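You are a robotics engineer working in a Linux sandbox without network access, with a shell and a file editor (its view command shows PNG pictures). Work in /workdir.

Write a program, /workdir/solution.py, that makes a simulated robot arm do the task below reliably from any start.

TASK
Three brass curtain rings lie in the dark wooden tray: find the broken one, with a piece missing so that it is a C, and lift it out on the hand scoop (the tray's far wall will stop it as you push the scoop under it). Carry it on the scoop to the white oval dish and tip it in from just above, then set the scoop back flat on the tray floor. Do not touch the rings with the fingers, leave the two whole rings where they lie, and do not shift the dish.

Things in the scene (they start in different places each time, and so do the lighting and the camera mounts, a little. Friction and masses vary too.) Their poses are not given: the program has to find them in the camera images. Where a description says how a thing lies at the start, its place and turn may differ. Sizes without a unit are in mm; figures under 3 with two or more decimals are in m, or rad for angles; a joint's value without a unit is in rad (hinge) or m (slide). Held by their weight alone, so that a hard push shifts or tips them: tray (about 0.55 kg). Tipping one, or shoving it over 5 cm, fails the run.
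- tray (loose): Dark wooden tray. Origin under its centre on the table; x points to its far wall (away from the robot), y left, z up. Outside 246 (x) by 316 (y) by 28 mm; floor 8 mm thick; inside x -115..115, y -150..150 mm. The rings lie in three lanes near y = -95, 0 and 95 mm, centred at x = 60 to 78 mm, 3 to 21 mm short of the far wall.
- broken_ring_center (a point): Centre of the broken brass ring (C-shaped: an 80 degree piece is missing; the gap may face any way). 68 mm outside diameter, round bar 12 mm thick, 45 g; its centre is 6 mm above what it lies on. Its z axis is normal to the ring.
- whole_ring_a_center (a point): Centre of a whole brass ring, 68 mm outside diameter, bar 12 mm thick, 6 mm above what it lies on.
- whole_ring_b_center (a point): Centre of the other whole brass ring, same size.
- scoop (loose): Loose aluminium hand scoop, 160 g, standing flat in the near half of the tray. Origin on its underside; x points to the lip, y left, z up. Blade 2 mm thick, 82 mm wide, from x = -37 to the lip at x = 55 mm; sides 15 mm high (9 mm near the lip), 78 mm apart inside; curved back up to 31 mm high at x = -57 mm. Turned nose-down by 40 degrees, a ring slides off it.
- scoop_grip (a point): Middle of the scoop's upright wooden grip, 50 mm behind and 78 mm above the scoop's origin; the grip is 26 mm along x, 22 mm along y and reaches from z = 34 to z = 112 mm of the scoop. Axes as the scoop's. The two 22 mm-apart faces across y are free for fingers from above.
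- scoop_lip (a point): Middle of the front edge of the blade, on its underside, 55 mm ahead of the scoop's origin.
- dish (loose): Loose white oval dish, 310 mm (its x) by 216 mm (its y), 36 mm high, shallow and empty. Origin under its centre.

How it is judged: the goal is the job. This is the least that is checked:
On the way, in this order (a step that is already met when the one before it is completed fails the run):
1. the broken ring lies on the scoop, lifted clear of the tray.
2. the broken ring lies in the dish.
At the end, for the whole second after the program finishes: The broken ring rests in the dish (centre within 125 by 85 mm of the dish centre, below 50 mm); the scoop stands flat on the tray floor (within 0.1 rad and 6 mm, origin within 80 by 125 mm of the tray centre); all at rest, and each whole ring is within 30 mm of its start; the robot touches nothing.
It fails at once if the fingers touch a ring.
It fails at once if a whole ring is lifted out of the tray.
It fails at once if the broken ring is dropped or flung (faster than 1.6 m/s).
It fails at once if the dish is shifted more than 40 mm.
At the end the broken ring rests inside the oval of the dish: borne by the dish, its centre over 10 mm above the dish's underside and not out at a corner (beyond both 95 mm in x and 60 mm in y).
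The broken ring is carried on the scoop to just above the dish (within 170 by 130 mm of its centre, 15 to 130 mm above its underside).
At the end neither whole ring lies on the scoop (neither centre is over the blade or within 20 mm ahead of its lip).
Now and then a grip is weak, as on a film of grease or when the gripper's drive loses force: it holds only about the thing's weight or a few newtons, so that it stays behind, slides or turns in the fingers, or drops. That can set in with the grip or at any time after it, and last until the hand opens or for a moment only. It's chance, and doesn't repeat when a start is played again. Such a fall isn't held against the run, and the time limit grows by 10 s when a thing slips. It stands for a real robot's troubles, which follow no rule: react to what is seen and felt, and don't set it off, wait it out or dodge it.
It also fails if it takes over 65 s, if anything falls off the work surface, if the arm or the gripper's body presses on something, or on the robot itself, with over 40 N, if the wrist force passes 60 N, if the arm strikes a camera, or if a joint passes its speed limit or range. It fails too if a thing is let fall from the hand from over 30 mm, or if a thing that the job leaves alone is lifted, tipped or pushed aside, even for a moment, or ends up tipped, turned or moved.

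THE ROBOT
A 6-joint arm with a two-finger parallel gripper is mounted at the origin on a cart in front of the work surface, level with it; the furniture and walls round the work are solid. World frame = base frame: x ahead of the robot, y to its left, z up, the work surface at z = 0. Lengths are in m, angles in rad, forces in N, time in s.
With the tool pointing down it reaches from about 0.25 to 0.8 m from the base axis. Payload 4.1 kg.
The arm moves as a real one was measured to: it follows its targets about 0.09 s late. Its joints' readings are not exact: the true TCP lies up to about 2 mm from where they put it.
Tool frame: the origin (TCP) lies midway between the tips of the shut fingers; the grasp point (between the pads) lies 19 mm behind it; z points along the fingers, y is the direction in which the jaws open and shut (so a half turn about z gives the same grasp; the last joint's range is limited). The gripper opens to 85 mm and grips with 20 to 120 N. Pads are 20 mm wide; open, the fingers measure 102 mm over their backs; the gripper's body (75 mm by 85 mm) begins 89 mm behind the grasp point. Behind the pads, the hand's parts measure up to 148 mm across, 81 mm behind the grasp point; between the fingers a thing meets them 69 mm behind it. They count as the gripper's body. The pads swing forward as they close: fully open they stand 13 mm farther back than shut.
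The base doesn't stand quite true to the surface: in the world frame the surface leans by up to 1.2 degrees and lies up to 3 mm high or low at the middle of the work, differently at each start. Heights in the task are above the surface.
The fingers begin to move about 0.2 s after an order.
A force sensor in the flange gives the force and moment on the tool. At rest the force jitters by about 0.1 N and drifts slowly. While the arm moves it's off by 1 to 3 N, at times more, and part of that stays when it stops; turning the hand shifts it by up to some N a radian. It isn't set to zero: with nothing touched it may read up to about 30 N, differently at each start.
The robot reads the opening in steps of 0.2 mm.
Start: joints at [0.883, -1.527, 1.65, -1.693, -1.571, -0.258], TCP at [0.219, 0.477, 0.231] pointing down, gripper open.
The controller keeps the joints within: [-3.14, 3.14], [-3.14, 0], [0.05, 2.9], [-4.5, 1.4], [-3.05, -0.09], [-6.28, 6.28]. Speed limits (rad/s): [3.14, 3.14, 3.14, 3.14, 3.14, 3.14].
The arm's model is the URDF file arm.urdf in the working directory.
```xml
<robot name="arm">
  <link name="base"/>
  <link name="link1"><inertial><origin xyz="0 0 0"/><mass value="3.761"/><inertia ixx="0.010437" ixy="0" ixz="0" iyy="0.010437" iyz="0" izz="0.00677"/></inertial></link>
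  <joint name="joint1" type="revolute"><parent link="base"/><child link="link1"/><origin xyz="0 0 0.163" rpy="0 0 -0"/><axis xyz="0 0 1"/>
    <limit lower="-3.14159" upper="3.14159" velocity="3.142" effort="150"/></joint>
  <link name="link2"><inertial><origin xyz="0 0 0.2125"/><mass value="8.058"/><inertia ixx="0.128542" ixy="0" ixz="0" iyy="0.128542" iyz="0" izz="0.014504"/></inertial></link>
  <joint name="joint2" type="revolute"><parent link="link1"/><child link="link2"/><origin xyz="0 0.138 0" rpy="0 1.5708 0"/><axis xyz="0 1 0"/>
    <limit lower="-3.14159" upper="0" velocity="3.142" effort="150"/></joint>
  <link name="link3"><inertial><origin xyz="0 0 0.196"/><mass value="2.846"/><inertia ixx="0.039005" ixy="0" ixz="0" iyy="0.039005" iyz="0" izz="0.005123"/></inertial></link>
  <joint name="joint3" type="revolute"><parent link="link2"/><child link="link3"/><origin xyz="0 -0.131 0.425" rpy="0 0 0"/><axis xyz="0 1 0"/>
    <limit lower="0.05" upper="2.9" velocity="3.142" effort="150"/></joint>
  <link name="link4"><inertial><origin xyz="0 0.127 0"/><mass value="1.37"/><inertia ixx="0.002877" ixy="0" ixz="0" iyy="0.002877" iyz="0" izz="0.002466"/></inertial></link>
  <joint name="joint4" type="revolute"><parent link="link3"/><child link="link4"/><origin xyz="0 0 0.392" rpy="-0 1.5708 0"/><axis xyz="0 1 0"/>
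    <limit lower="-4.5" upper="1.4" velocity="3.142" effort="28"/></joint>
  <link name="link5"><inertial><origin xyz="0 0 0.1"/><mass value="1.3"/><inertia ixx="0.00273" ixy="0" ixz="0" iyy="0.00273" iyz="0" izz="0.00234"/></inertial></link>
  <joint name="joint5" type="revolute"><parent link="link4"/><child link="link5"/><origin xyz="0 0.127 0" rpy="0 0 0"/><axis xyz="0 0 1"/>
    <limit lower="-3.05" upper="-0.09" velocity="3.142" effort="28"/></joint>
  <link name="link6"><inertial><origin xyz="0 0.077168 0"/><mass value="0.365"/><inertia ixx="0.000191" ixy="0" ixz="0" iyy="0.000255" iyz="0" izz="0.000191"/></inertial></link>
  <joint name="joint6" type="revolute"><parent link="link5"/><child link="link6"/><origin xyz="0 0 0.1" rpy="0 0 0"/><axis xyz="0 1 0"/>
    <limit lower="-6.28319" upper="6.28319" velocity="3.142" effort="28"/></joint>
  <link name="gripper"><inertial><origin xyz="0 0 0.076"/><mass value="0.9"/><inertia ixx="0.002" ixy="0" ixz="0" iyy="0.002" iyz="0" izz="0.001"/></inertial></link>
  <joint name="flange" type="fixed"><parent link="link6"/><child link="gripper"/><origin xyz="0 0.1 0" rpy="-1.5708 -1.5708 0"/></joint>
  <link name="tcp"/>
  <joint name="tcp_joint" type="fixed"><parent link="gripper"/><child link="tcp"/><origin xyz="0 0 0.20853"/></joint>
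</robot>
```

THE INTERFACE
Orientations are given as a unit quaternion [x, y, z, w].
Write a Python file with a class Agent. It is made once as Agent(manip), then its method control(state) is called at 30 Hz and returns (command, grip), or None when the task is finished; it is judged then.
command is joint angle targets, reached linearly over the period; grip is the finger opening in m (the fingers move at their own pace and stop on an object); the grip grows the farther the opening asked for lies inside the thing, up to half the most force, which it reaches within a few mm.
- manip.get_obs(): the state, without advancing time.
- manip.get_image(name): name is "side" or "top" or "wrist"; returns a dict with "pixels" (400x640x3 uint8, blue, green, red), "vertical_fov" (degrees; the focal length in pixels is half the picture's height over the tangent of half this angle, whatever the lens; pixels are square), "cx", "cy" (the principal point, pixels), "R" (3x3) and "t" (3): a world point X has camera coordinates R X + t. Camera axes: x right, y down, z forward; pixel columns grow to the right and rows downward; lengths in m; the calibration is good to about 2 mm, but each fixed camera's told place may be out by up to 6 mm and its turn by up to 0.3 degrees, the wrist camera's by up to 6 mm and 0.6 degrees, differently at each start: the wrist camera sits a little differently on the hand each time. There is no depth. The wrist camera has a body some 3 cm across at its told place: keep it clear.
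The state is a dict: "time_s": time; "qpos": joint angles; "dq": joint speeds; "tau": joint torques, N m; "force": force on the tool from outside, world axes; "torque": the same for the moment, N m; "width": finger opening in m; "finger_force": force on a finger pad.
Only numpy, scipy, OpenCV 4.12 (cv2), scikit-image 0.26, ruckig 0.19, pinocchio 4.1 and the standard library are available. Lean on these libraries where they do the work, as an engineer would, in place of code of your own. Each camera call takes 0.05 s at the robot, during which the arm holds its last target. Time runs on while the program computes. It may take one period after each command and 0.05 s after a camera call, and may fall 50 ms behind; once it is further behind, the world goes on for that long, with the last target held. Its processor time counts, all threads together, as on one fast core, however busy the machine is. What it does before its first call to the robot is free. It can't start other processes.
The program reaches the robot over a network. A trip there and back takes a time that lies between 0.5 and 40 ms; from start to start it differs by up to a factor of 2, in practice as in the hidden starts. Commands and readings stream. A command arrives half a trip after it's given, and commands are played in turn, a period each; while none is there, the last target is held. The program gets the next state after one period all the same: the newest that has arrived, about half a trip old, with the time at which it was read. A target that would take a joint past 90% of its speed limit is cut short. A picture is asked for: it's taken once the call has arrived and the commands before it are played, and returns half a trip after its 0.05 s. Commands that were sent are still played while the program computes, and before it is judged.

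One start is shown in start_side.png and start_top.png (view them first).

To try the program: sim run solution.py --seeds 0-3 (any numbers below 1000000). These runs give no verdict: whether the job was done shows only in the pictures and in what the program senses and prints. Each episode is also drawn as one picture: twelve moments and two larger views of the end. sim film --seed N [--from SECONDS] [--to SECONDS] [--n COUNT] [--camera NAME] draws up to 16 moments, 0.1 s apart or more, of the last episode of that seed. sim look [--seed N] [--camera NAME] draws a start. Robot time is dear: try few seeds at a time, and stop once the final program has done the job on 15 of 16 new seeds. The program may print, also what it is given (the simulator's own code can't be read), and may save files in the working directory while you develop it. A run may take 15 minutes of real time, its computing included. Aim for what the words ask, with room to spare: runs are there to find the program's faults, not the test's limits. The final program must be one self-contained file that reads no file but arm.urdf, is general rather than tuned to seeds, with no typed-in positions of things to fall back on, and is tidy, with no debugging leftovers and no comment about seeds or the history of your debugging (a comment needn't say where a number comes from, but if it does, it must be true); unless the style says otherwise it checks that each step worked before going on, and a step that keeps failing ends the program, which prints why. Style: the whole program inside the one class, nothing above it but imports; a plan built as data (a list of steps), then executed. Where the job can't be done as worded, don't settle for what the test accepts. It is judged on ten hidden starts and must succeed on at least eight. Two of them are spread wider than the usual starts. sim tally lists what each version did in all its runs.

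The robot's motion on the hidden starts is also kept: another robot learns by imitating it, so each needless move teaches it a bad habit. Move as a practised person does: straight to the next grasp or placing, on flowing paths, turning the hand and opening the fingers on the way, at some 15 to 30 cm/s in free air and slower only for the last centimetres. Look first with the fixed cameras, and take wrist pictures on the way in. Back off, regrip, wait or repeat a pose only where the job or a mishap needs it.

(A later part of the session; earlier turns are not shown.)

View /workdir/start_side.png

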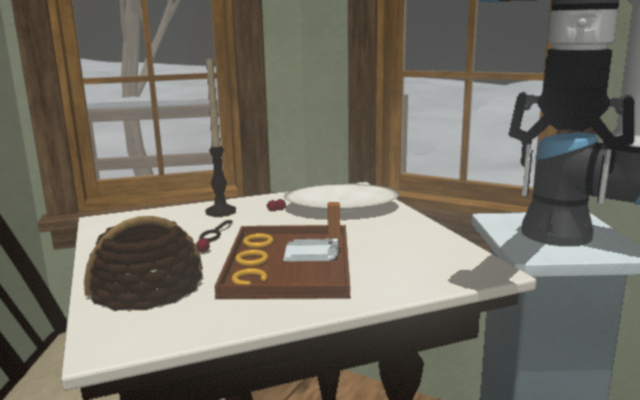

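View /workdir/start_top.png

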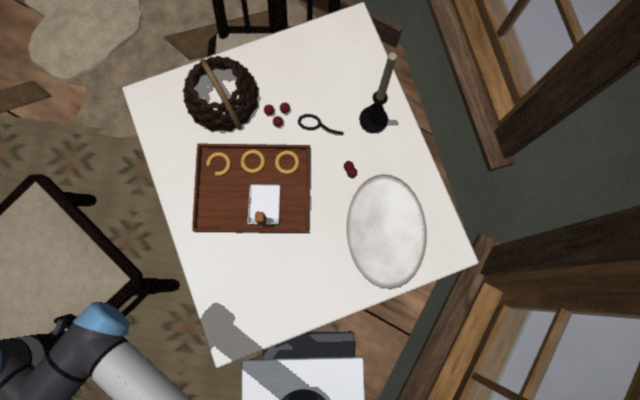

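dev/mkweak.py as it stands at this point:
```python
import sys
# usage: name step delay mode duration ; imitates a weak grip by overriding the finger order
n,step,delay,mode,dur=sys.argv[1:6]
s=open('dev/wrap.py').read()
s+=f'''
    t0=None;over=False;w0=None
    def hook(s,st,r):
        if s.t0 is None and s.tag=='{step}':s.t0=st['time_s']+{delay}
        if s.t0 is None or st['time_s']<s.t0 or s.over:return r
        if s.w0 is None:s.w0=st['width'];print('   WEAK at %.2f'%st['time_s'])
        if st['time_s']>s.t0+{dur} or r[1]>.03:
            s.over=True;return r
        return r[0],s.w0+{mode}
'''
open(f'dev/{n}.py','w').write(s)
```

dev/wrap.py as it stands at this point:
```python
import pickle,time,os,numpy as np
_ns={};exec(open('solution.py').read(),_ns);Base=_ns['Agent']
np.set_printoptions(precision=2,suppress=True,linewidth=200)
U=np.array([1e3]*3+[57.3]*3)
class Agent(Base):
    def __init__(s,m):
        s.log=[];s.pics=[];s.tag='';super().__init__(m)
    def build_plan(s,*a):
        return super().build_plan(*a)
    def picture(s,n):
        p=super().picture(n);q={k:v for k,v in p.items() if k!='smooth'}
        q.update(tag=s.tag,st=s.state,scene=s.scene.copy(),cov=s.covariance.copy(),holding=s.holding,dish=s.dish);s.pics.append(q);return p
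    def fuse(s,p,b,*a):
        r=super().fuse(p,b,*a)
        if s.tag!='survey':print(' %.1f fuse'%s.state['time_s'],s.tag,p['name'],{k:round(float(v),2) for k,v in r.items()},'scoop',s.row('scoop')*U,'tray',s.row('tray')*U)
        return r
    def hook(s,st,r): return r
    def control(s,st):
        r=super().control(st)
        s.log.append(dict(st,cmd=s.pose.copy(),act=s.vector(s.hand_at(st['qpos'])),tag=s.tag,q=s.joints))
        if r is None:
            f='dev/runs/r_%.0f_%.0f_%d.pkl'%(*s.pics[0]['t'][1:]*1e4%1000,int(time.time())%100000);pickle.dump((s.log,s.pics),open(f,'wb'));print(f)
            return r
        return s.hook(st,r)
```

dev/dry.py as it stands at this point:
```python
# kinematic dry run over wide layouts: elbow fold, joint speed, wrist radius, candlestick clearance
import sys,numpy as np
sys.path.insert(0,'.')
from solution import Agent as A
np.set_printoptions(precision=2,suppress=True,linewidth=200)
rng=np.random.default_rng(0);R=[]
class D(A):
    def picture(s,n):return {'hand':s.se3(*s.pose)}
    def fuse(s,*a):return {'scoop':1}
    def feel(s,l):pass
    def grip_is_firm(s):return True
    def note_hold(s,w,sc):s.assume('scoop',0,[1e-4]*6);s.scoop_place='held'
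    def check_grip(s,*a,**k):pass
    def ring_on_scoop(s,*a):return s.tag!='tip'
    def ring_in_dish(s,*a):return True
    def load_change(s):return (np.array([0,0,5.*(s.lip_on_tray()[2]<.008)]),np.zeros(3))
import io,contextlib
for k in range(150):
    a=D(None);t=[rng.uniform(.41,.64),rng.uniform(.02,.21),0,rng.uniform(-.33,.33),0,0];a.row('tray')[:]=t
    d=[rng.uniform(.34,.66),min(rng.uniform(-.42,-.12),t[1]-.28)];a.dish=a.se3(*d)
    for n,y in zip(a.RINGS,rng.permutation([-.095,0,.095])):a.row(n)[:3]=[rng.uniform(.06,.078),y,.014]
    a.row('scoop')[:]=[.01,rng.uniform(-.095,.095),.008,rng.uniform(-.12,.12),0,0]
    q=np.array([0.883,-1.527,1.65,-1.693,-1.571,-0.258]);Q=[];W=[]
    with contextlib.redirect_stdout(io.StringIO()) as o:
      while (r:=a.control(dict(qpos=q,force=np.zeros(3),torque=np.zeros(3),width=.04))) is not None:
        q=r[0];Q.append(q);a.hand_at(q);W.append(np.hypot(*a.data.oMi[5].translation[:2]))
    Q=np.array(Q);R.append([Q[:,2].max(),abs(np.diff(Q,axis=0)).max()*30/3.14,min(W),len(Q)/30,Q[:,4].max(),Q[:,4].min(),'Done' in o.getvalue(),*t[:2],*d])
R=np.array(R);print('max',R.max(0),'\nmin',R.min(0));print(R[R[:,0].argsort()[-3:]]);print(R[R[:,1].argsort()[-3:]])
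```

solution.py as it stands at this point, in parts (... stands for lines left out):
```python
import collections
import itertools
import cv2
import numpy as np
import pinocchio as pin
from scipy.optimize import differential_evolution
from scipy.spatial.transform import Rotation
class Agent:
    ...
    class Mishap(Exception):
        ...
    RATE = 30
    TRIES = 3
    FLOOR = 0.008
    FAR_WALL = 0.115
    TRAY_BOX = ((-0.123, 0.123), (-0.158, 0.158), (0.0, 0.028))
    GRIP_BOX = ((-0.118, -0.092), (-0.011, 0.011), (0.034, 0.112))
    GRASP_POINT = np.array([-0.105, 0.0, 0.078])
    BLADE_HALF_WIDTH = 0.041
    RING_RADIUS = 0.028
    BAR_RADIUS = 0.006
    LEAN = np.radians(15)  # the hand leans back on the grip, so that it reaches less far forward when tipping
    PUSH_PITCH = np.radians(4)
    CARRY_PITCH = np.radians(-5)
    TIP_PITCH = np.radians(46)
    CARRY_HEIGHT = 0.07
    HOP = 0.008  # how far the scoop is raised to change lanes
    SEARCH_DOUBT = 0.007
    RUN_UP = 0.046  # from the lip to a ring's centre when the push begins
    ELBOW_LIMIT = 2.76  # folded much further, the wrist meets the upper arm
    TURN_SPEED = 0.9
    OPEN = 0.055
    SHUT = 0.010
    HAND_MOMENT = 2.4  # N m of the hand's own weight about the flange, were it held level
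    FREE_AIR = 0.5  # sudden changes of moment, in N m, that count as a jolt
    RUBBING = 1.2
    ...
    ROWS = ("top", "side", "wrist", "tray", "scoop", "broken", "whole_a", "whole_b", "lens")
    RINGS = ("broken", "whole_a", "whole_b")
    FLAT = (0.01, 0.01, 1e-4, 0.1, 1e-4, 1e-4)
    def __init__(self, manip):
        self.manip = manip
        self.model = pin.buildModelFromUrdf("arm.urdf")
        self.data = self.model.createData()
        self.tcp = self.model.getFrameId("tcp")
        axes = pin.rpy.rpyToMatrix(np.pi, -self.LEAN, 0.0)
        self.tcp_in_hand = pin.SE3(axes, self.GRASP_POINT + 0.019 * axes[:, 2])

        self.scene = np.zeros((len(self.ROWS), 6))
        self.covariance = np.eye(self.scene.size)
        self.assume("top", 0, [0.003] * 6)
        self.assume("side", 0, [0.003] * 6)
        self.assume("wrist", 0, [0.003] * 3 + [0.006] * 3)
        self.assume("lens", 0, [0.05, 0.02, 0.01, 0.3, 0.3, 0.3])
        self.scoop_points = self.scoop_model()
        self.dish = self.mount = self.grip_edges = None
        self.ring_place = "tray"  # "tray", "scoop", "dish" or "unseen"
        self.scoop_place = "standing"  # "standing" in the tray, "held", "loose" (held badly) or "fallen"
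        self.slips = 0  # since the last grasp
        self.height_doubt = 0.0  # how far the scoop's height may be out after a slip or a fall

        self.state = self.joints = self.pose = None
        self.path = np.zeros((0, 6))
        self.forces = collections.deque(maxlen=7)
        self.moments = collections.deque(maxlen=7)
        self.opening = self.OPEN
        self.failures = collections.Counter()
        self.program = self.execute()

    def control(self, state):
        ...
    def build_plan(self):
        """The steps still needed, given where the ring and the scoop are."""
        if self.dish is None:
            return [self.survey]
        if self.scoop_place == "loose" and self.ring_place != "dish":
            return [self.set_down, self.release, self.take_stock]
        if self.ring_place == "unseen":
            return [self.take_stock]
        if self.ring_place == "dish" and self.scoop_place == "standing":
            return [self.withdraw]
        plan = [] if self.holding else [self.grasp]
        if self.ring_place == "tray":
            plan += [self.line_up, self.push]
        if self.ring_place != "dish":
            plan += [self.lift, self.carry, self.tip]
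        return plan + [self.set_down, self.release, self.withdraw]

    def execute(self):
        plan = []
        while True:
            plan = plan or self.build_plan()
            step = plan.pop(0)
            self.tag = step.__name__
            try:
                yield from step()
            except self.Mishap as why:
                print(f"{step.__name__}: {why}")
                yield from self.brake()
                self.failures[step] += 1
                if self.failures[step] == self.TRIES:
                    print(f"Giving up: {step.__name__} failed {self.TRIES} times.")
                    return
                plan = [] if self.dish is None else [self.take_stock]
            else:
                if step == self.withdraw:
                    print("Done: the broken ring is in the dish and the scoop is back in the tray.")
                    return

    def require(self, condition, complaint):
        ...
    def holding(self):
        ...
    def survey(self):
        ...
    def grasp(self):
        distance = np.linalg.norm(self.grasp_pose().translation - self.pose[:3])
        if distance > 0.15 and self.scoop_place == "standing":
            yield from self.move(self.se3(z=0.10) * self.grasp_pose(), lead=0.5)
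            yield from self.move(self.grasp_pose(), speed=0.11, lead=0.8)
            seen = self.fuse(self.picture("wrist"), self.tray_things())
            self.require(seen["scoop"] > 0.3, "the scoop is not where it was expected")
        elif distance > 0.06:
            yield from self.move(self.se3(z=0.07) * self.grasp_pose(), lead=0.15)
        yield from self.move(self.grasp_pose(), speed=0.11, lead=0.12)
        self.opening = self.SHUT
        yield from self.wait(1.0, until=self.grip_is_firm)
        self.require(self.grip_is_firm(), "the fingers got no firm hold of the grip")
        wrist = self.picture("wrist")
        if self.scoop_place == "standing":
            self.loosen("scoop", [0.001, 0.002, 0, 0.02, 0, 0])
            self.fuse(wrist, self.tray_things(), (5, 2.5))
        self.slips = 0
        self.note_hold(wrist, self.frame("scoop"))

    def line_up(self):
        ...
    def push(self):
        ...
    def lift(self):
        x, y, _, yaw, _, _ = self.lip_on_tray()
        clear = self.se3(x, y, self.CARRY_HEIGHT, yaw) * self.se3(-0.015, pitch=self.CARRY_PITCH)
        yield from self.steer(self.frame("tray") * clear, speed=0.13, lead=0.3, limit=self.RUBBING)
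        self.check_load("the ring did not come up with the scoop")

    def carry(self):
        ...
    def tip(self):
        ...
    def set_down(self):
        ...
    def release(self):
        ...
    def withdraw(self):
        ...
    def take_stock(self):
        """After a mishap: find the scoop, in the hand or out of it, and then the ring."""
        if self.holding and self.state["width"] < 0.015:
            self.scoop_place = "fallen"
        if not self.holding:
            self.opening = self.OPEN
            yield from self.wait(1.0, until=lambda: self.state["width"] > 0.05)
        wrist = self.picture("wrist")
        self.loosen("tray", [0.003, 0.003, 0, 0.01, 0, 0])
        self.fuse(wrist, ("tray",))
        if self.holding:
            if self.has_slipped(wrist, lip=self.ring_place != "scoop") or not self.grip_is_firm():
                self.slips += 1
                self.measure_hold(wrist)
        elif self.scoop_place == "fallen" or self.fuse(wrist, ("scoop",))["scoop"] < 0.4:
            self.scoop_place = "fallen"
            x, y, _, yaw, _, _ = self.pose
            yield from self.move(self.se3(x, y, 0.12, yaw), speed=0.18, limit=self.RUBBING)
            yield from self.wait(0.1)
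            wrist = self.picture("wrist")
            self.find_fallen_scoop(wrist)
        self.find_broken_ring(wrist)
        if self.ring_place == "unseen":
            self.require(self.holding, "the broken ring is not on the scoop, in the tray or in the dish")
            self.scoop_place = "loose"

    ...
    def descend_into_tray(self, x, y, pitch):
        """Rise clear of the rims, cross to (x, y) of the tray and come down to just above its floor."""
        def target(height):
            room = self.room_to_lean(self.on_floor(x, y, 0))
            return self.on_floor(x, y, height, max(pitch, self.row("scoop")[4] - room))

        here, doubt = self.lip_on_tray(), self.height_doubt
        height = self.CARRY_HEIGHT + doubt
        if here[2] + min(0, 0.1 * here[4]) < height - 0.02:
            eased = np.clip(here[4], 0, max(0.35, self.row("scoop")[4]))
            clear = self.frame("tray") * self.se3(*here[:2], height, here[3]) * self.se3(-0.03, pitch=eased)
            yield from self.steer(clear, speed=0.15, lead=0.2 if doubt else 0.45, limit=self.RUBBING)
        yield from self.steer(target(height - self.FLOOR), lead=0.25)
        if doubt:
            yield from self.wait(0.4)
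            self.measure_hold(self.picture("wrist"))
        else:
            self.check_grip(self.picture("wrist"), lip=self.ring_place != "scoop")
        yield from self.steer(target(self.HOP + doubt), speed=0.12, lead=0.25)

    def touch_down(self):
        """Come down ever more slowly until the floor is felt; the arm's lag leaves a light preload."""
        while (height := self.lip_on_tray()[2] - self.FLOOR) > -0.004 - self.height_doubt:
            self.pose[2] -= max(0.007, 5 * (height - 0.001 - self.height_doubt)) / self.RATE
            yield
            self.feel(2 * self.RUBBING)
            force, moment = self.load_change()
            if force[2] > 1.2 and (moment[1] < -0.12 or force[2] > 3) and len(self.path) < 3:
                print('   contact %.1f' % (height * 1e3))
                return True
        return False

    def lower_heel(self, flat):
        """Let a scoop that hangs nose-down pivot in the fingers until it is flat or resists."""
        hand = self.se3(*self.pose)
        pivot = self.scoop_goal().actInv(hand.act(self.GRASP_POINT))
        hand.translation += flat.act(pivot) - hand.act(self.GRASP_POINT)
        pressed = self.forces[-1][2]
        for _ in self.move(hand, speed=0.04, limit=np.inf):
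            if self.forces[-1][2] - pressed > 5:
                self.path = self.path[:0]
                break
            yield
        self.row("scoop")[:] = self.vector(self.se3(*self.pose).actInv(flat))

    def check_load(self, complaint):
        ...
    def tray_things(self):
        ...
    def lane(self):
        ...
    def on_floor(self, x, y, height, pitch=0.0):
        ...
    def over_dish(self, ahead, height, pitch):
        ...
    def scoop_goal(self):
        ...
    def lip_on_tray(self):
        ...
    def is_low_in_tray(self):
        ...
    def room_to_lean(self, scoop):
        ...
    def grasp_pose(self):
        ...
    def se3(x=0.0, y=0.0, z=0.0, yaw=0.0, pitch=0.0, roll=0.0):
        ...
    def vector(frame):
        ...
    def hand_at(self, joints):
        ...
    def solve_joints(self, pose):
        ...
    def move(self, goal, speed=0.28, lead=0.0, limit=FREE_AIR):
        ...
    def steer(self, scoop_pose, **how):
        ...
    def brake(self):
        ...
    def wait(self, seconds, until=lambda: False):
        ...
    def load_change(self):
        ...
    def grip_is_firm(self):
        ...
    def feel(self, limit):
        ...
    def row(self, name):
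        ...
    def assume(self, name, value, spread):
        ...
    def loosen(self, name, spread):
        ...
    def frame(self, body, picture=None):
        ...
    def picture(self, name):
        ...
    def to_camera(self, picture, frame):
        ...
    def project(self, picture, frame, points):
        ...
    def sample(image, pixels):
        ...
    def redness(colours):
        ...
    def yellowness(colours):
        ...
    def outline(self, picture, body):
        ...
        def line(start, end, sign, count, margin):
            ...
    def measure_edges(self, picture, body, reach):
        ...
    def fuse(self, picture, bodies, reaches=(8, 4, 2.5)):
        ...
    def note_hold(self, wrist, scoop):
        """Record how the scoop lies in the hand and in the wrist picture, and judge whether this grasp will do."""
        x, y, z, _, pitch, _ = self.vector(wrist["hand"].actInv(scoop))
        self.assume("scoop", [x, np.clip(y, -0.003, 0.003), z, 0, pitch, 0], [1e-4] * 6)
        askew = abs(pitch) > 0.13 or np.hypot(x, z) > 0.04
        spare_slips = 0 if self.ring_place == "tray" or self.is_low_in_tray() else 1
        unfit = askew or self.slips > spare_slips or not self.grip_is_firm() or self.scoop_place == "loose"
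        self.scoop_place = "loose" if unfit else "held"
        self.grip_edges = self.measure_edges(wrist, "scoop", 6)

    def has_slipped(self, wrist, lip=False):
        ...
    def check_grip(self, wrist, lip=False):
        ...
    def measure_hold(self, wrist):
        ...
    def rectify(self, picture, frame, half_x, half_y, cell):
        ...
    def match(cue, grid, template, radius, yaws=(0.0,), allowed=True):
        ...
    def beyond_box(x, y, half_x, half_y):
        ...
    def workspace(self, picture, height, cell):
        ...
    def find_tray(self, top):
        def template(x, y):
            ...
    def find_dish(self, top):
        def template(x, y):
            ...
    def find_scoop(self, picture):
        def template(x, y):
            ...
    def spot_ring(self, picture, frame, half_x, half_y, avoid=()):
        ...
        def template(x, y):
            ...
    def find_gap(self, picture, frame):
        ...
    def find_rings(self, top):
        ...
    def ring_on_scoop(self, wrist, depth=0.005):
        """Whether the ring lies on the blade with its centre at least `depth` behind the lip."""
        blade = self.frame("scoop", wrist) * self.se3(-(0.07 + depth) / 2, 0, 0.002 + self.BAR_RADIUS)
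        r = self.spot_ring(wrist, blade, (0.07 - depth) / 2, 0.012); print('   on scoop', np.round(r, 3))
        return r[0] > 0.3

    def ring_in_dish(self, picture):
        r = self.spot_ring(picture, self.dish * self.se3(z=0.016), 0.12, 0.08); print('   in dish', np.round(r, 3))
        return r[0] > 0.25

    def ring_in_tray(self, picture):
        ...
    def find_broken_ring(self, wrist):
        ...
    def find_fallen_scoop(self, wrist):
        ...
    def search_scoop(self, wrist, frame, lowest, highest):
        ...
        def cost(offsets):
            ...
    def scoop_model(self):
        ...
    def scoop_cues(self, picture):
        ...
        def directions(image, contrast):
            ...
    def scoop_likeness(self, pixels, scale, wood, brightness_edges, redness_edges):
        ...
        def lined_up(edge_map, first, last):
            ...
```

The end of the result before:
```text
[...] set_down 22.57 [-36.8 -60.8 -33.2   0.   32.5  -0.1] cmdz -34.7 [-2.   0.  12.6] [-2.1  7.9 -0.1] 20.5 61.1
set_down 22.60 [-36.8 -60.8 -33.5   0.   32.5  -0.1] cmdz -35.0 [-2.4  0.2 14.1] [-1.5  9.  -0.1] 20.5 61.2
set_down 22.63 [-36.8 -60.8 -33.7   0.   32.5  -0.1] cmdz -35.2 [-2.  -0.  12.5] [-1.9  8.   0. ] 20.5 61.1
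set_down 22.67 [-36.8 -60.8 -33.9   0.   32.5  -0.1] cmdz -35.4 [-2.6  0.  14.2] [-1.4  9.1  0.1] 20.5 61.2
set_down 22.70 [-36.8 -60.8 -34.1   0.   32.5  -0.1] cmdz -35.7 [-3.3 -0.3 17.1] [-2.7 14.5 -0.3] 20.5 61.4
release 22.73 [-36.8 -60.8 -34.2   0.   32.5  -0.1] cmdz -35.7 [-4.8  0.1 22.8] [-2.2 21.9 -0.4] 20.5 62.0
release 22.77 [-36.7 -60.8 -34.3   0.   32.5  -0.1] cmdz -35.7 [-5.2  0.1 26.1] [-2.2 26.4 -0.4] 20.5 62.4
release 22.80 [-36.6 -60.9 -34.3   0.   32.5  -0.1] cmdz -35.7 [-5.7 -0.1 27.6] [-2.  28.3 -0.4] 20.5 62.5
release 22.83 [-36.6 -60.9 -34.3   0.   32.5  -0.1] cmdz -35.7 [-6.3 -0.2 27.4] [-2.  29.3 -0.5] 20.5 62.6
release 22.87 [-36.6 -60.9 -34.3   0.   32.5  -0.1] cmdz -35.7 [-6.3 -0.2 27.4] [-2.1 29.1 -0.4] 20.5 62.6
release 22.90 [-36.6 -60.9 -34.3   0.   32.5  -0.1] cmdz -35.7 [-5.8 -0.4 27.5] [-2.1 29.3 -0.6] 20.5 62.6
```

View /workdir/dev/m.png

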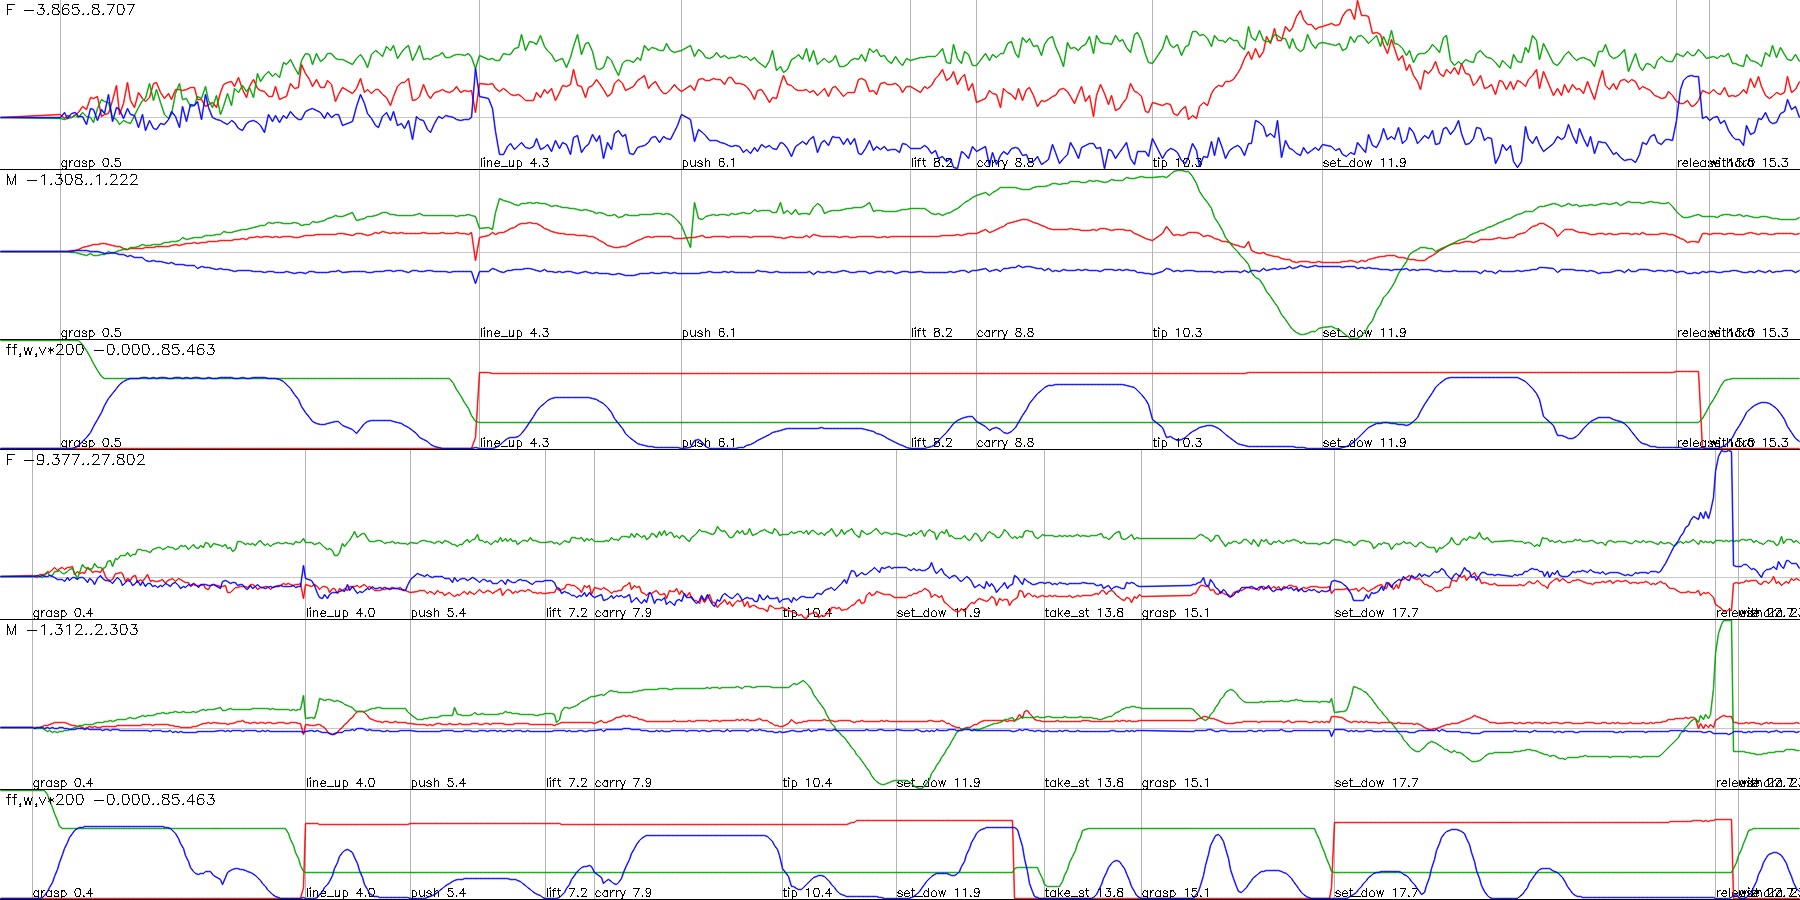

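```bash
cd /workdir; python - <<'E'
import re
s=open('solution.py').read()
def sub(a,b):
    global s
    assert s.count(a)==1,(a,s.count(a));s=s.replace(a,b)
def rep(a,b,new):
    global s
    i=s.index(a);j=s.index(b,i);s=s[:i]+new+s[j:]
rep("    def touch_down(self):","    def lower_heel",'''    def touch_down(self):
        """Come down ever more slowly until the floor is felt; the arm's lag leaves a light preload."""
        lifts = [force[2] for force in self.forces]
        while (height := self.lip_on_tray()[2] - self.FLOOR) > -0.004 - self.height_doubt:
            self.pose[2] -= max(0.008, 5 * (height - 0.0005 - self.height_doubt)) / self.RATE
            yield
            self.feel(2 * self.RUBBING)
            lifts.append(self.forces[-1][2])
            support, turning = lifts[-1] - np.median(lifts), abs(self.load_change()[1][1])
            if len(self.path) < 3 and (support > 3.5 or (support > 1.2 and turning > 0.12)):
                return True
        return False

''')
s=re.sub(r"; print\('   [^\n]*","",s)
s=re.sub(r"\n *print\('   [^\n]*","",s)
sub("            self.tag = step.__name__\n","")
sub('''        r = self.spot_ring(wrist, blade, (0.07 - depth) / 2, 0.012)
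        return r[0] > 0.3''','''        return self.spot_ring(wrist, blade, (0.07 - depth) / 2, 0.012)[0] > 0.3''')
sub('''        r = self.spot_ring(picture, self.dish * self.se3(z=0.016), 0.12, 0.08)
        return r[0] > 0.25''','''        return self.spot_ring(picture, self.dish * self.se3(z=0.016), 0.12, 0.08)[0] > 0.25''')
sub('''            if self.has_slipped(wrist, lip=self.ring_place != "scoop") or not self.grip_is_firm():
                self.slips += 1
''','''            self.upsets += 1
            if self.upsets > 1 or not self.grip_is_firm() or self.has_slipped(wrist, lip=self.ring_place != "scoop"):
''')
s=s.replace("self.slips = 0  # since the last grasp","self.upsets = 0  # mishaps since the last grasp").replace("self.slips","self.upsets").replace("spare_slips","allowed_upsets")
sub('''            return [self.set_down, self.release, self.take_stock]
''','''            above_dish = np.linalg.norm((self.scoop_goal().translation - self.dish.translation)[:2]) < 0.09
            if self.ring_place == "scoop" and above_dish and self.upsets < 2:
                return [self.tip]
            return [self.set_down, self.release, self.take_stock]
''')
sub("TRIES = 3","TRIES = 4")
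sub("speed=0.11, lead=0.8)","speed=0.13, lead=0.75)");sub("speed=0.11, lead=0.12)","speed=0.13, lead=0.12)")
sub("speed=0.13, lead=0.3, limit","speed=0.15, lead=0.28, limit");sub("doubt), speed=0.12, lead=0.25)","doubt), speed=0.15, lead=0.22)")
open('solution.py','w').write(s)
w=open('dev/wrap.py').read()
w=w.replace("    def build_plan(s,*a):\n        return super().build_plan(*a)\n",'''    @property
    def tag(s):
        f=s.program.gi_frame;return f.f_locals['step'].__name__ if f and 'step' in f.f_locals else 'withdraw'
    def spot_ring(s,*a,**k):
        r=super().spot_ring(*a,**k)
        if s.tag!='survey':s.notes.append('%s:%.2f'%(s.tag[:4],r[0]))
        return r
    def has_slipped(s,w,lip=False):
        p,n,b,_,wf=s.grip_edges;_,_,o,_,f=s.measure_edges(w,'scoop',6);sh=np.where(f,abs(o-b),6);fa=wf&(n[:,1]<-.8)
        s.sh.append('/'.join('%.1f(%d)'%(np.percentile(sh[e],30),e.sum()) for e in(fa&(p[:,2]>.03),fa&(p[:,2]<.01)&lip) if e.any()));return super().has_slipped(w,lip)
    def touch_down(s):
        r=yield from super().touch_down();s.notes.append('TOUCH %s %.1f'%(r,s.lip_on_tray()[2]*1e3-8));return r
    def measure_hold(s,w):
        super().measure_hold(w);print('   hold',s.row('scoop')*U,s.scoop_place)
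    def take_stock(s):
        yield from super().take_stock();print('   %.1f stock:'%s.state['time_s'],s.scoop_place,s.ring_place,s.row('scoop')*U)
''').replace("s.tag='';","s.notes=[];s.sh=[];")
w=w.replace("if s.tag!='survey':print(' %.1f fuse'%s.state['time_s'],s.tag,p['name'],{k:round(float(v),2) for k,v in r.items()},'scoop',s.row('scoop')*U,'tray',s.row('tray')*U)","if s.tag!='survey' and 'scoop' in r:s.notes.append('fit%.2f'%r['scoop'])")
w=w.replace("print(f)","print(f,'dish',s.dish.translation,'tray',s.row('tray')*U);print('  ',*s.notes);print('   shifts',*s.sh)")
open('dev/wrap.py','w').write(w)
E
sed -i "s/s.tag!='tip'/s.program.gi_frame.f_locals['step'].__name__!='tip'/" dev/dry.py; cat -n solution.py | sed -n 1,470p
```

```text
     1	import collections
     2	import itertools
     3	
     4	import cv2
     5	import numpy as np
     6	import pinocchio as pin
     7	from scipy.optimize import differential_evolution
     8	from scipy.spatial.transform import Rotation
     9	
    10	
    11	class Agent:
    12	    """Scoops the broken ring out of the tray, tips it into the dish and puts the scoop back.
    13	
    14	    A pose is (x, y, z, yaw, pitch, roll); positive pitch is nose-down. The scoop's frame has its origin
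    15	    at the lip, and the hand is steered by the frame in which an ideally grasped scoop would lie.
    16	    Steps are generators that yield once per control period and raise Mishap when their check fails.
    17	    """
    18	
    19	    class Mishap(Exception):
    20	        """A step did not work."""
    21	
    22	    RATE = 30
    23	    TRIES = 4
    24	
    25	    FLOOR = 0.008
    26	    FAR_WALL = 0.115
    27	    TRAY_BOX = ((-0.123, 0.123), (-0.158, 0.158), (0.0, 0.028))
    28	    GRIP_BOX = ((-0.118, -0.092), (-0.011, 0.011), (0.034, 0.112))
    29	    GRASP_POINT = np.array([-0.105, 0.0, 0.078])
    30	    BLADE_HALF_WIDTH = 0.041
    31	    RING_RADIUS = 0.028
    32	    BAR_RADIUS = 0.006
    33	
    34	    LEAN = np.radians(15)  # the hand leans back on the grip, so that it reaches less far forward when tipping
    35	    PUSH_PITCH = np.radians(4)
    36	    CARRY_PITCH = np.radians(-5)
    37	    TIP_PITCH = np.radians(46)
    38	    CARRY_HEIGHT = 0.07
    39	    HOP = 0.008  # how far the scoop is raised to change lanes
    40	    SEARCH_DOUBT = 0.007
    41	    RUN_UP = 0.046  # from the lip to a ring's centre when the push begins
    42	    ELBOW_LIMIT = 2.76  # folded much further, the wrist meets the upper arm
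    43	    TURN_SPEED = 0.9
    44	    OPEN = 0.055
    45	    SHUT = 0.010
    46	    HAND_MOMENT = 2.4  # N m of the hand's own weight about the flange, were it held level
    47	    FREE_AIR = 0.5  # sudden changes of moment, in N m, that count as a jolt
    48	    RUBBING = 1.2
    49	
    50	    # Rows of the scene estimate: three camera errors, the tray in the world, the scoop (on the tray or in
    51	    # the hand), the rings on the tray, and each camera's radial distortion and edge bias.
    52	    ROWS = ("top", "side", "wrist", "tray", "scoop", "broken", "whole_a", "whole_b", "lens")
    53	    RINGS = ("broken", "whole_a", "whole_b")
    54	    FLAT = (0.01, 0.01, 1e-4, 0.1, 1e-4, 1e-4)
    55	
    56	    def __init__(self, manip):
    57	        self.manip = manip
    58	        self.model = pin.buildModelFromUrdf("arm.urdf")
    59	        self.data = self.model.createData()
    60	        self.tcp = self.model.getFrameId("tcp")
    61	        axes = pin.rpy.rpyToMatrix(np.pi, -self.LEAN, 0.0)
    62	        self.tcp_in_hand = pin.SE3(axes, self.GRASP_POINT + 0.019 * axes[:, 2])
    63	
    64	        self.scene = np.zeros((len(self.ROWS), 6))
    65	        self.covariance = np.eye(self.scene.size)
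    66	        self.assume("top", 0, [0.003] * 6)
    67	        self.assume("side", 0, [0.003] * 6)
    68	        self.assume("wrist", 0, [0.003] * 3 + [0.006] * 3)
    69	        self.assume("lens", 0, [0.05, 0.02, 0.01, 0.3, 0.3, 0.3])
    70	        self.scoop_points = self.scoop_model()
    71	        self.dish = self.mount = self.grip_edges = None
    72	        self.ring_place = "tray"  # "tray", "scoop", "dish" or "unseen"
    73	        self.scoop_place = "standing"  # "standing" in the tray, "held", "loose" (held badly) or "fallen"
    74	        self.upsets = 0  # mishaps since the last grasp
    75	        self.height_doubt = 0.0  # how far the scoop's height may be out after a slip or a fall
    76	
    77	        self.state = self.joints = self.pose = None
    78	        self.path = np.zeros((0, 6))
    79	        self.forces = collections.deque(maxlen=7)
    80	        self.moments = collections.deque(maxlen=7)
    81	        self.opening = self.OPEN
    82	        self.failures = collections.Counter()
    83	        self.program = self.execute()
    84	
    85	    def control(self, state):
    86	        self.state = state
    87	        hand = self.hand_at(state["qpos"])
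    88	        fingers = (hand * self.tcp_in_hand).rotation[:, 2]
    89	        self.forces.append(hand.rotation.T @ state["force"])
    90	        self.moments.append(hand.rotation.T @ (state["torque"] - np.cross(fingers, [0, 0, -self.HAND_MOMENT])))
    91	        if self.joints is None:
    92	            self.joints, self.pose = np.array(state["qpos"]), self.vector(hand)
    93	        if next(self.program, "finished") == "finished":
    94	            return None
    95	        if len(self.path):
    96	            self.pose, self.path = self.pose + self.path[0], self.path[1:]
    97	        self.joints = self.solve_joints(self.pose)
    98	        return self.joints, self.opening
    99	
   100	    # ---------------------------------------------------------------- plan
   101	
   102	    def build_plan(self):
   103	        """The steps still needed, given where the ring and the scoop are."""
   104	        if self.dish is None:
   105	            return [self.survey]
   106	        if self.scoop_place == "loose" and self.ring_place != "dish":
   107	            above_dish = np.linalg.norm((self.scoop_goal().translation - self.dish.translation)[:2]) < 0.09
   108	            if self.ring_place == "scoop" and above_dish and self.upsets < 2:
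   109	                return [self.tip]
   110	            return [self.set_down, self.release, self.take_stock]
   111	        if self.ring_place == "unseen":
   112	            return [self.take_stock]
   113	        if self.ring_place == "dish" and self.scoop_place == "standing":
   114	            return [self.withdraw]
   115	        plan = [] if self.holding else [self.grasp]
   116	        if self.ring_place == "tray":
   117	            plan += [self.line_up, self.push]
   118	        if self.ring_place != "dish":
   119	            plan += [self.lift, self.carry, self.tip]
   120	        return plan + [self.set_down, self.release, self.withdraw]
   121	
   122	    def execute(self):
   123	        plan = []
   124	        while True:
   125	            plan = plan or self.build_plan()
   126	            step = plan.pop(0)
   127	            try:
   128	                yield from step()
   129	            except self.Mishap as why:
   130	                print(f"{step.__name__}: {why}")
   131	                yield from self.brake()
   132	                self.failures[step] += 1
   133	                if self.failures[step] == self.TRIES:
   134	                    print(f"Giving up: {step.__name__} failed {self.TRIES} times.")
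   135	                    return
   136	                plan = [] if self.dish is None else [self.take_stock]
   137	            else:
   138	                if step == self.withdraw:
   139	                    print("Done: the broken ring is in the dish and the scoop is back in the tray.")
   140	                    return
   141	
   142	    def require(self, condition, complaint):
   143	        if not condition:
   144	            raise self.Mishap(complaint)
   145	
   146	    @property
   147	    def holding(self):
   148	        return self.scoop_place in ("held", "loose")
   149	
   150	    # ---------------------------------------------------------------- steps
   151	
   152	    def survey(self):
   153	        top, side, wrist = (self.picture(name) for name in ("top", "side", "wrist"))
   154	        self.find_tray(top)
   155	        self.find_rings(top)
   156	        self.find_scoop(top)
   157	        self.fuse(top, self.tray_things())
   158	        self.fuse(side, ("tray", "scoop"))
   159	        self.fuse(wrist, self.tray_things())
   160	        self.find_dish(top)
   161	        yield
   162	
   163	    def grasp(self):
   164	        distance = np.linalg.norm(self.grasp_pose().translation - self.pose[:3])
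   165	        if distance > 0.15 and self.scoop_place == "standing":
   166	            yield from self.move(self.se3(z=0.10) * self.grasp_pose(), lead=0.5)
   167	            yield from self.move(self.grasp_pose(), speed=0.13, lead=0.75)
   168	            seen = self.fuse(self.picture("wrist"), self.tray_things())
   169	            self.require(seen["scoop"] > 0.3, "the scoop is not where it was expected")
   170	        elif distance > 0.06:
   171	            yield from self.move(self.se3(z=0.07) * self.grasp_pose(), lead=0.15)
   172	        yield from self.move(self.grasp_pose(), speed=0.13, lead=0.12)
   173	        self.opening = self.SHUT
   174	        yield from self.wait(1.0, until=self.grip_is_firm)
   175	        self.require(self.grip_is_firm(), "the fingers got no firm hold of the grip")
   176	        wrist = self.picture("wrist")
   177	        if self.scoop_place == "standing":
   178	            self.loosen("scoop", [0.001, 0.002, 0, 0.02, 0, 0])
   179	            self.fuse(wrist, self.tray_things(), (5, 2.5))
   180	        self.upsets = 0
   181	        self.note_hold(wrist, self.frame("scoop"))
   182	
   183	    def line_up(self):
   184	        """Set the lip on the tray floor just behind the broken ring."""
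   185	        here, ring, lane = self.lip_on_tray(), self.row("broken"), self.lane()
   186	        behind_all = min(self.row(name)[0] for name in self.RINGS) - self.RUN_UP
   187	        in_lane = self.is_low_in_tray() and abs(here[1] - lane) < 0.006 and here[0] < ring[0] + 0.03
   188	        can_hop = self.is_low_in_tray() and behind_all > max(0, here[0] - 0.008)
   189	        x = behind_all if can_hop else here[0] if in_lane else ring[0] - self.RUN_UP
   190	        self.require(all(abs(self.row(name)[1] - lane) > 0.074 for name in self.RINGS[1:]) and x > -0.07,
   191	                     "there is no room to scoop the ring where it lies")
   192	        pitch = self.PUSH_PITCH if x > 0 else np.arctan2(0.025, x + self.FAR_WALL)  # the heel clears the near wall
   193	        if can_hop or in_lane:
   194	            rise = self.se3(z=max(0, self.FLOOR + self.HOP - here[2]))
   195	            yield from self.steer(rise * self.scoop_goal(), lead=0.25, limit=self.RUBBING)
   196	            yield from self.steer(self.on_floor(x, lane, self.HOP, pitch), speed=0.2, lead=0.25, limit=self.RUBBING)
   197	        else:
   198	            yield from self.descend_into_tray(x, lane, pitch)
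   199	        felt = yield from self.touch_down()
   200	        self.require(felt, "the tray floor was not felt")
   201	        self.check_grip(self.picture("wrist"), lip=can_hop)
   202	
   203	    def push(self):
   204	        """Slide the lip along the floor, under the ring and almost to the far wall."""
   205	        end = self.se3(self.FAR_WALL - 0.005, self.lane(), self.lip_on_tray()[2], pitch=self.PUSH_PITCH)
   206	        yield from self.steer(self.frame("tray") * end, speed=0.08, limit=self.RUBBING)
   207	        wrist = self.picture("wrist")
   208	        self.check_grip(wrist)
   209	        self.require(self.ring_on_scoop(wrist, 0.02), "the ring did not ride up on the blade")
   210	        self.ring_place = "scoop"
   211	
   212	    def lift(self):
   213	        x, y, _, yaw, _, _ = self.lip_on_tray()
   214	        clear = self.se3(x, y, self.CARRY_HEIGHT, yaw) * self.se3(-0.015, pitch=self.CARRY_PITCH)
   215	        yield from self.steer(self.frame("tray") * clear, speed=0.15, lead=0.28, limit=self.RUBBING)
   216	        self.check_load("the ring did not come up with the scoop")
   217	
   218	    def carry(self):
   219	        yield from self.steer(self.over_dish(-0.035, self.CARRY_HEIGHT, self.CARRY_PITCH), speed=0.25, lead=0.25)
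   220	        self.check_load("the ring left the scoop on the way")
   221	
   222	    def tip(self):
   223	        steepest = self.TIP_PITCH + 0.1 * self.failures[self.tip]
   224	        yield from self.steer(self.over_dish(-0.03, 0.036 + self.height_doubt, np.radians(14)), lead=0.4)
   225	        yield from self.steer(self.over_dish(-0.03, 0.030 + self.height_doubt, steepest))
   226	        yield from self.wait(0.1)
   227	        wrist = self.picture("wrist")
   228	        self.check_grip(wrist)
   229	        self.require(not self.ring_on_scoop(wrist), "the ring did not slide off")
   230	        self.require(self.ring_in_dish(wrist), "the ring is not seen in the dish")
   231	        self.ring_place = "dish"
   232	
   233	    def set_down(self):
   234	        """Stand the scoop on the tray floor, clear of the rings."""
   235	        if not self.is_low_in_tray():
   236	            x = min(self.row(name)[0] for name in self.RINGS[1:]) - 0.05
   237	            y = np.clip(self.lip_on_tray()[1], -0.06, 0.06) if self.ring_place == "dish" else self.lane()
   238	            if self.ring_place == "tray" and self.row("broken")[0] < x + self.RUN_UP:
   239	                y -= np.copysign(0.09, y)
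   240	            yield from self.descend_into_tray(x, y, 0.0)
   241	        felt = yield from self.touch_down()
   242	        self.require(felt or self.scoop_place == "loose", "the tray floor was not felt")
   243	        x, y, _, yaw, pitch, _ = self.lip_on_tray()
   244	        if pitch > 0.15:
   245	            yield from self.lower_heel(self.frame("tray") * self.se3(x, y, self.FLOOR, yaw))
   246	
   247	    def release(self):
   248	        x, y, _, yaw, _, _ = self.lip_on_tray()
   249	        self.assume("scoop", [x, y, self.FLOOR, yaw, 0, 0], self.FLAT)
   250	        self.scoop_place, self.height_doubt, self.opening = "standing", 0.0, self.OPEN
   251	        yield from self.wait(1.0, until=lambda: self.state["width"] > 0.032)
   252	        self.require(self.state["width"] > 0.03, "the fingers did not open")
   253	
   254	    def withdraw(self):
   255	        grip = self.frame("scoop").act(self.GRASP_POINT)
   256	        rise = grip[2] + 0.08 - self.se3(*self.pose).act(self.GRASP_POINT)[2]
   257	        yield from self.move(self.se3(z=max(0, rise)) * self.se3(*self.pose), speed=0.18, limit=self.RUBBING)
   258	        seen = self.fuse(self.picture("wrist"), ("tray", "scoop"))
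   259	        self.require(seen["scoop"] > 0.4, "the scoop does not stand in the tray")
   260	        self.require(self.ring_in_dish(self.picture("top")), "the ring is not seen in the dish")
   261	
   262	    def take_stock(self):
   263	        """After a mishap: find the scoop, in the hand or out of it, and then the ring."""
   264	        if self.holding and self.state["width"] < 0.015:
   265	            self.scoop_place = "fallen"
   266	        if not self.holding:
   267	            self.opening = self.OPEN
   268	            yield from self.wait(1.0, until=lambda: self.state["width"] > 0.05)
   269	        wrist = self.picture("wrist")
   270	        self.loosen("tray", [0.003, 0.003, 0, 0.01, 0, 0])
   271	        self.fuse(wrist, ("tray",))
   272	        if self.holding:
   273	            self.upsets += 1
   274	            if self.upsets > 1 or not self.grip_is_firm() or self.has_slipped(wrist, lip=self.ring_place != "scoop"):
   275	                self.measure_hold(wrist)
   276	        elif self.scoop_place == "fallen" or self.fuse(wrist, ("scoop",))["scoop"] < 0.4:
   277	            self.scoop_place = "fallen"
   278	            x, y, _, yaw, _, _ = self.pose
   279	            yield from self.move(self.se3(x, y, 0.12, yaw), speed=0.18, limit=self.RUBBING)
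   280	            yield from self.wait(0.1)
   281	            wrist = self.picture("wrist")
   282	            self.find_fallen_scoop(wrist)
   283	        self.find_broken_ring(wrist)
   284	        if self.ring_place == "unseen":
   285	            self.require(self.holding, "the broken ring is not on the scoop, in the tray or in the dish")
   286	            self.scoop_place = "loose"
   287	
   288	    # ---------------------------------------------------------------- parts of steps
   289	
   290	    def descend_into_tray(self, x, y, pitch):
   291	        """Rise clear of the rims, cross to (x, y) of the tray and come down to just above its floor."""
   292	        def target(height):
   293	            room = self.room_to_lean(self.on_floor(x, y, 0))
   294	            return self.on_floor(x, y, height, max(pitch, self.row("scoop")[4] - room))
   295	
   296	        here, doubt = self.lip_on_tray(), self.height_doubt
   297	        height = self.CARRY_HEIGHT + doubt
   298	        if here[2] + min(0, 0.1 * here[4]) < height - 0.02:
   299	            eased = np.clip(here[4], 0, max(0.35, self.row("scoop")[4]))
   300	            clear = self.frame("tray") * self.se3(*here[:2], height, here[3]) * self.se3(-0.03, pitch=eased)
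   301	            yield from self.steer(clear, speed=0.15, lead=0.2 if doubt else 0.45, limit=self.RUBBING)
   302	        yield from self.steer(target(height - self.FLOOR), lead=0.25)
   303	        if doubt:
   304	            yield from self.wait(0.4)
   305	            self.measure_hold(self.picture("wrist"))
   306	        else:
   307	            self.check_grip(self.picture("wrist"), lip=self.ring_place != "scoop")
   308	        yield from self.steer(target(self.HOP + doubt), speed=0.15, lead=0.22)
   309	
   310	    def touch_down(self):
   311	        """Come down ever more slowly until the floor is felt; the arm's lag leaves a light preload."""
   312	        lifts = [force[2] for force in self.forces]
   313	        while (height := self.lip_on_tray()[2] - self.FLOOR) > -0.004 - self.height_doubt:
   314	            self.pose[2] -= max(0.008, 5 * (height - 0.0005 - self.height_doubt)) / self.RATE
   315	            yield
   316	            self.feel(2 * self.RUBBING)
   317	            lifts.append(self.forces[-1][2])
   318	            support, turning = lifts[-1] - np.median(lifts), abs(self.load_change()[1][1])
   319	            if len(self.path) < 3 and (support > 3.5 or (support > 1.2 and turning > 0.12)):
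   320	                return True
   321	        return False
   322	
   323	    def lower_heel(self, flat):
   324	        """Let a scoop that hangs nose-down pivot in the fingers until it is flat or resists."""
   325	        hand = self.se3(*self.pose)
   326	        pivot = self.scoop_goal().actInv(hand.act(self.GRASP_POINT))
   327	        hand.translation += flat.act(pivot) - hand.act(self.GRASP_POINT)
   328	        pressed = self.forces[-1][2]
   329	        for _ in self.move(hand, speed=0.04, limit=np.inf):
   330	            if self.forces[-1][2] - pressed > 5:
   331	                self.path = self.path[:0]
   332	                break
   333	            yield
   334	        self.row("scoop")[:] = self.vector(self.se3(*self.pose).actInv(flat))
   335	
   336	    def check_load(self, complaint):
   337	        wrist = self.picture("wrist")
   338	        self.check_grip(wrist)
   339	        self.require(self.ring_on_scoop(wrist), complaint)
   340	
   341	    # ---------------------------------------------------------------- places
   342	
   343	    def tray_things(self):
   344	        return ("tray", "scoop") + self.RINGS[self.ring_place != "tray":]
   345	
   346	    def lane(self):
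   347	        return np.clip(self.row("broken")[1], -0.105, 0.105)
   348	
   349	    def on_floor(self, x, y, height, pitch=0.0):
   350	        return self.frame("tray") * self.se3(x, y, self.FLOOR + height, pitch=pitch)
   351	
   352	    def over_dish(self, ahead, height, pitch):
   353	        """A scoop pose with its lip `ahead` of the dish's centre.
   354	
   355	        It points away from the robot, or more from the tray's side if the wrist would come too near the base.
   356	        A dish at the edge of the arm's reach is served short of its centre, where its floor is higher.
   357	        """
   358	        x, y, z = self.dish.translation
   359	        reach, wrist_behind, nearest = np.hypot(x, y), 0.235, 0.26
   360	        aside = np.arccos(np.clip((reach ** 2 + wrist_behind ** 2 - nearest ** 2) / (2 * reach * wrist_behind), 0, 1))
   361	        heading = np.arctan2(y, x) + np.copysign(aside, y - self.row("tray")[1])
   362	        short = np.clip(reach - 0.70, 0, 0.05)
   363	        return self.se3(x, y, z, heading) * self.se3(ahead - short, 0, height + 0.2 * short, pitch=pitch)
   364	
   365	    def scoop_goal(self):
   366	        """Where the held scoop will be once the queued motion has been played."""
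   367	        return self.se3(*(self.pose + self.path.sum(0))) * self.se3(*self.row("scoop"))
   368	
   369	    def lip_on_tray(self):
   370	        return self.vector(self.frame("tray").actInv(self.scoop_goal()))
   371	
   372	    def is_low_in_tray(self):
   373	        x, y, z, yaw, pitch, _ = self.lip_on_tray()
   374	        return -0.005 < x < 0.125 and abs(y) < 0.115 and z < self.FLOOR + 0.016 and abs(yaw) < 0.3 and pitch > -0.15
   375	
   376	    def room_to_lean(self, scoop):
   377	        """How much further than usual the hand may lean back there; near the base the arm is too folded."""
   378	        return np.interp(np.hypot(*scoop.act(self.GRASP_POINT)[:2]), [0.36, 0.48], np.radians([6, 24]))
   379	
   380	    def grasp_pose(self):
   381	        """The hand on the grip, square to it unless the scoop has fallen into a steep tilt."""
   382	        scoop, pivot = self.frame("scoop"), self.se3(*self.GRASP_POINT)
   383	        pitch = self.vector(scoop)[4]
   384	        return scoop * pivot * self.se3(pitch=np.clip(pitch, -self.room_to_lean(scoop), 0.4) - pitch) * pivot.inverse()
   385	
   386	    # ---------------------------------------------------------------- motion and touch
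   387	
   388	    @staticmethod
   389	    def se3(x=0.0, y=0.0, z=0.0, yaw=0.0, pitch=0.0, roll=0.0):
   390	        return pin.SE3(pin.rpy.rpyToMatrix(roll, pitch, yaw), np.array([x, y, z], float))
   391	
   392	    @staticmethod
   393	    def vector(frame):
   394	        return np.r_[frame.translation, pin.rpy.matrixToRpy(frame.rotation)[::-1]]
   395	
   396	    def hand_at(self, joints):
   397	        pin.framesForwardKinematics(self.model, self.data, np.array(joints))
   398	        return self.data.oMf[self.tcp] * self.tcp_in_hand.inverse()
   399	
   400	    def solve_joints(self, pose):
   401	        target, joints = self.se3(*pose) * self.tcp_in_hand, self.joints
   402	        for _ in range(3):
   403	            error = pin.log6((self.hand_at(joints) * self.tcp_in_hand).actInv(target)).vector
   404	            jacobian = pin.computeFrameJacobian(self.model, self.data, joints, self.tcp)
   405	            joints = joints + jacobian.T @ np.linalg.solve(jacobian @ jacobian.T + 1e-5 * np.eye(6), error)
   406	        return np.clip(joints, self.model.lowerPositionLimit + 0.02, self.model.upperPositionLimit - 0.02)
   407	
   408	    def move(self, goal, speed=0.28, lead=0.0, limit=FREE_AIR):
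   409	        """Add a smooth stroke to the queued motion; return `lead` seconds early, to blend into the next."""
   410	        delta = self.vector(goal) - self.pose - self.path.sum(0)
   411	        cruise = max(np.linalg.norm(delta[:3]) / speed, np.linalg.norm(delta[3:]) / self.TURN_SPEED)
   412	        ramp = np.clip(0.6 * np.sqrt(cruise), 0.18, 0.6)
   413	        window = np.hanning(round(ramp * self.RATE) + 2)[1:-1]
   414	        profile = np.convolve(np.ones(round(max(cruise, ramp) * self.RATE)), window)
   415	        path = np.zeros((max(len(profile), len(self.path)), 6))
   416	        path[:len(self.path)] = self.path
   417	        path[:len(profile)] += np.outer(profile / profile.sum(), delta)
   418	        self.path = path
   419	        while len(self.path) > lead * self.RATE:
   420	            yield
   421	            self.feel(limit)
   422	
   423	    def steer(self, scoop_pose, **how):
   424	        """Move the hand so that the held scoop comes to this pose."""
   425	        yield from self.move(scoop_pose * self.se3(*self.row("scoop")).inverse(), **how)
   426	
   427	    def brake(self):
   428	        """Stop; if the hand is pressing on something, give way to where it is."""
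   429	        if np.linalg.norm(self.load_change()[0]) > 4:
   430	            self.pose, self.path = self.vector(self.hand_at(self.state["qpos"])), self.path[:0]
   431	        elif len(self.path):
   432	            self.path = np.outer([0.8, 0.6, 0.4, 0.2], self.path[0])
   433	        yield from self.wait(0.4)
   434	
   435	    def wait(self, seconds, until=lambda: False):
   436	        for _ in range(round(seconds * self.RATE)):
   437	            if until():
   438	                return
   439	            yield
   440	
   441	    def load_change(self):
   442	        """The latest force and moment, in the hand's axes, less their recent levels."""
   443	        return [history[-1] - np.median(history, axis=0) for history in (self.forces, self.moments)]
   444	
   445	    def grip_is_firm(self):
   446	        return 0.015 < self.state["width"] < 0.025 and self.state["finger_force"] > 40
   447	
   448	    def feel(self, limit):
   449	        force, moment = self.load_change()
   450	        self.require(self.joints[2] < self.ELBOW_LIMIT, "the arm would fold against itself")
   451	        if self.holding:
   452	            self.require(self.state["width"] > 0.015, "the scoop fell out of the hand")
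   453	            self.require(self.scoop_place == "loose" or self.grip_is_firm(), "the grip went weak")
   454	        self.require(np.linalg.norm(force) < 12 and np.linalg.norm(moment) < limit, "a jolt was felt")
   455	
   456	    # ---------------------------------------------------------------- scene estimate
   457	
   458	    def row(self, name):
   459	        return self.scene[self.ROWS.index(name)]
   460	
   461	    def assume(self, name, value, spread):
   462	        """Start one row of the estimate afresh."""
   463	        index = self.ROWS.index(name)
   464	        block = slice(6 * index, 6 * index + 6)
   465	        self.scene[index] = value
   466	        self.covariance[block] = self.covariance[:, block] = 0
   467	        self.covariance[block, block] = np.diag(np.square(spread))
   468	
   469	    def loosen(self, name, spread):
   470	        cells = 6 * self.ROWS.index(name) + np.arange(6)
```

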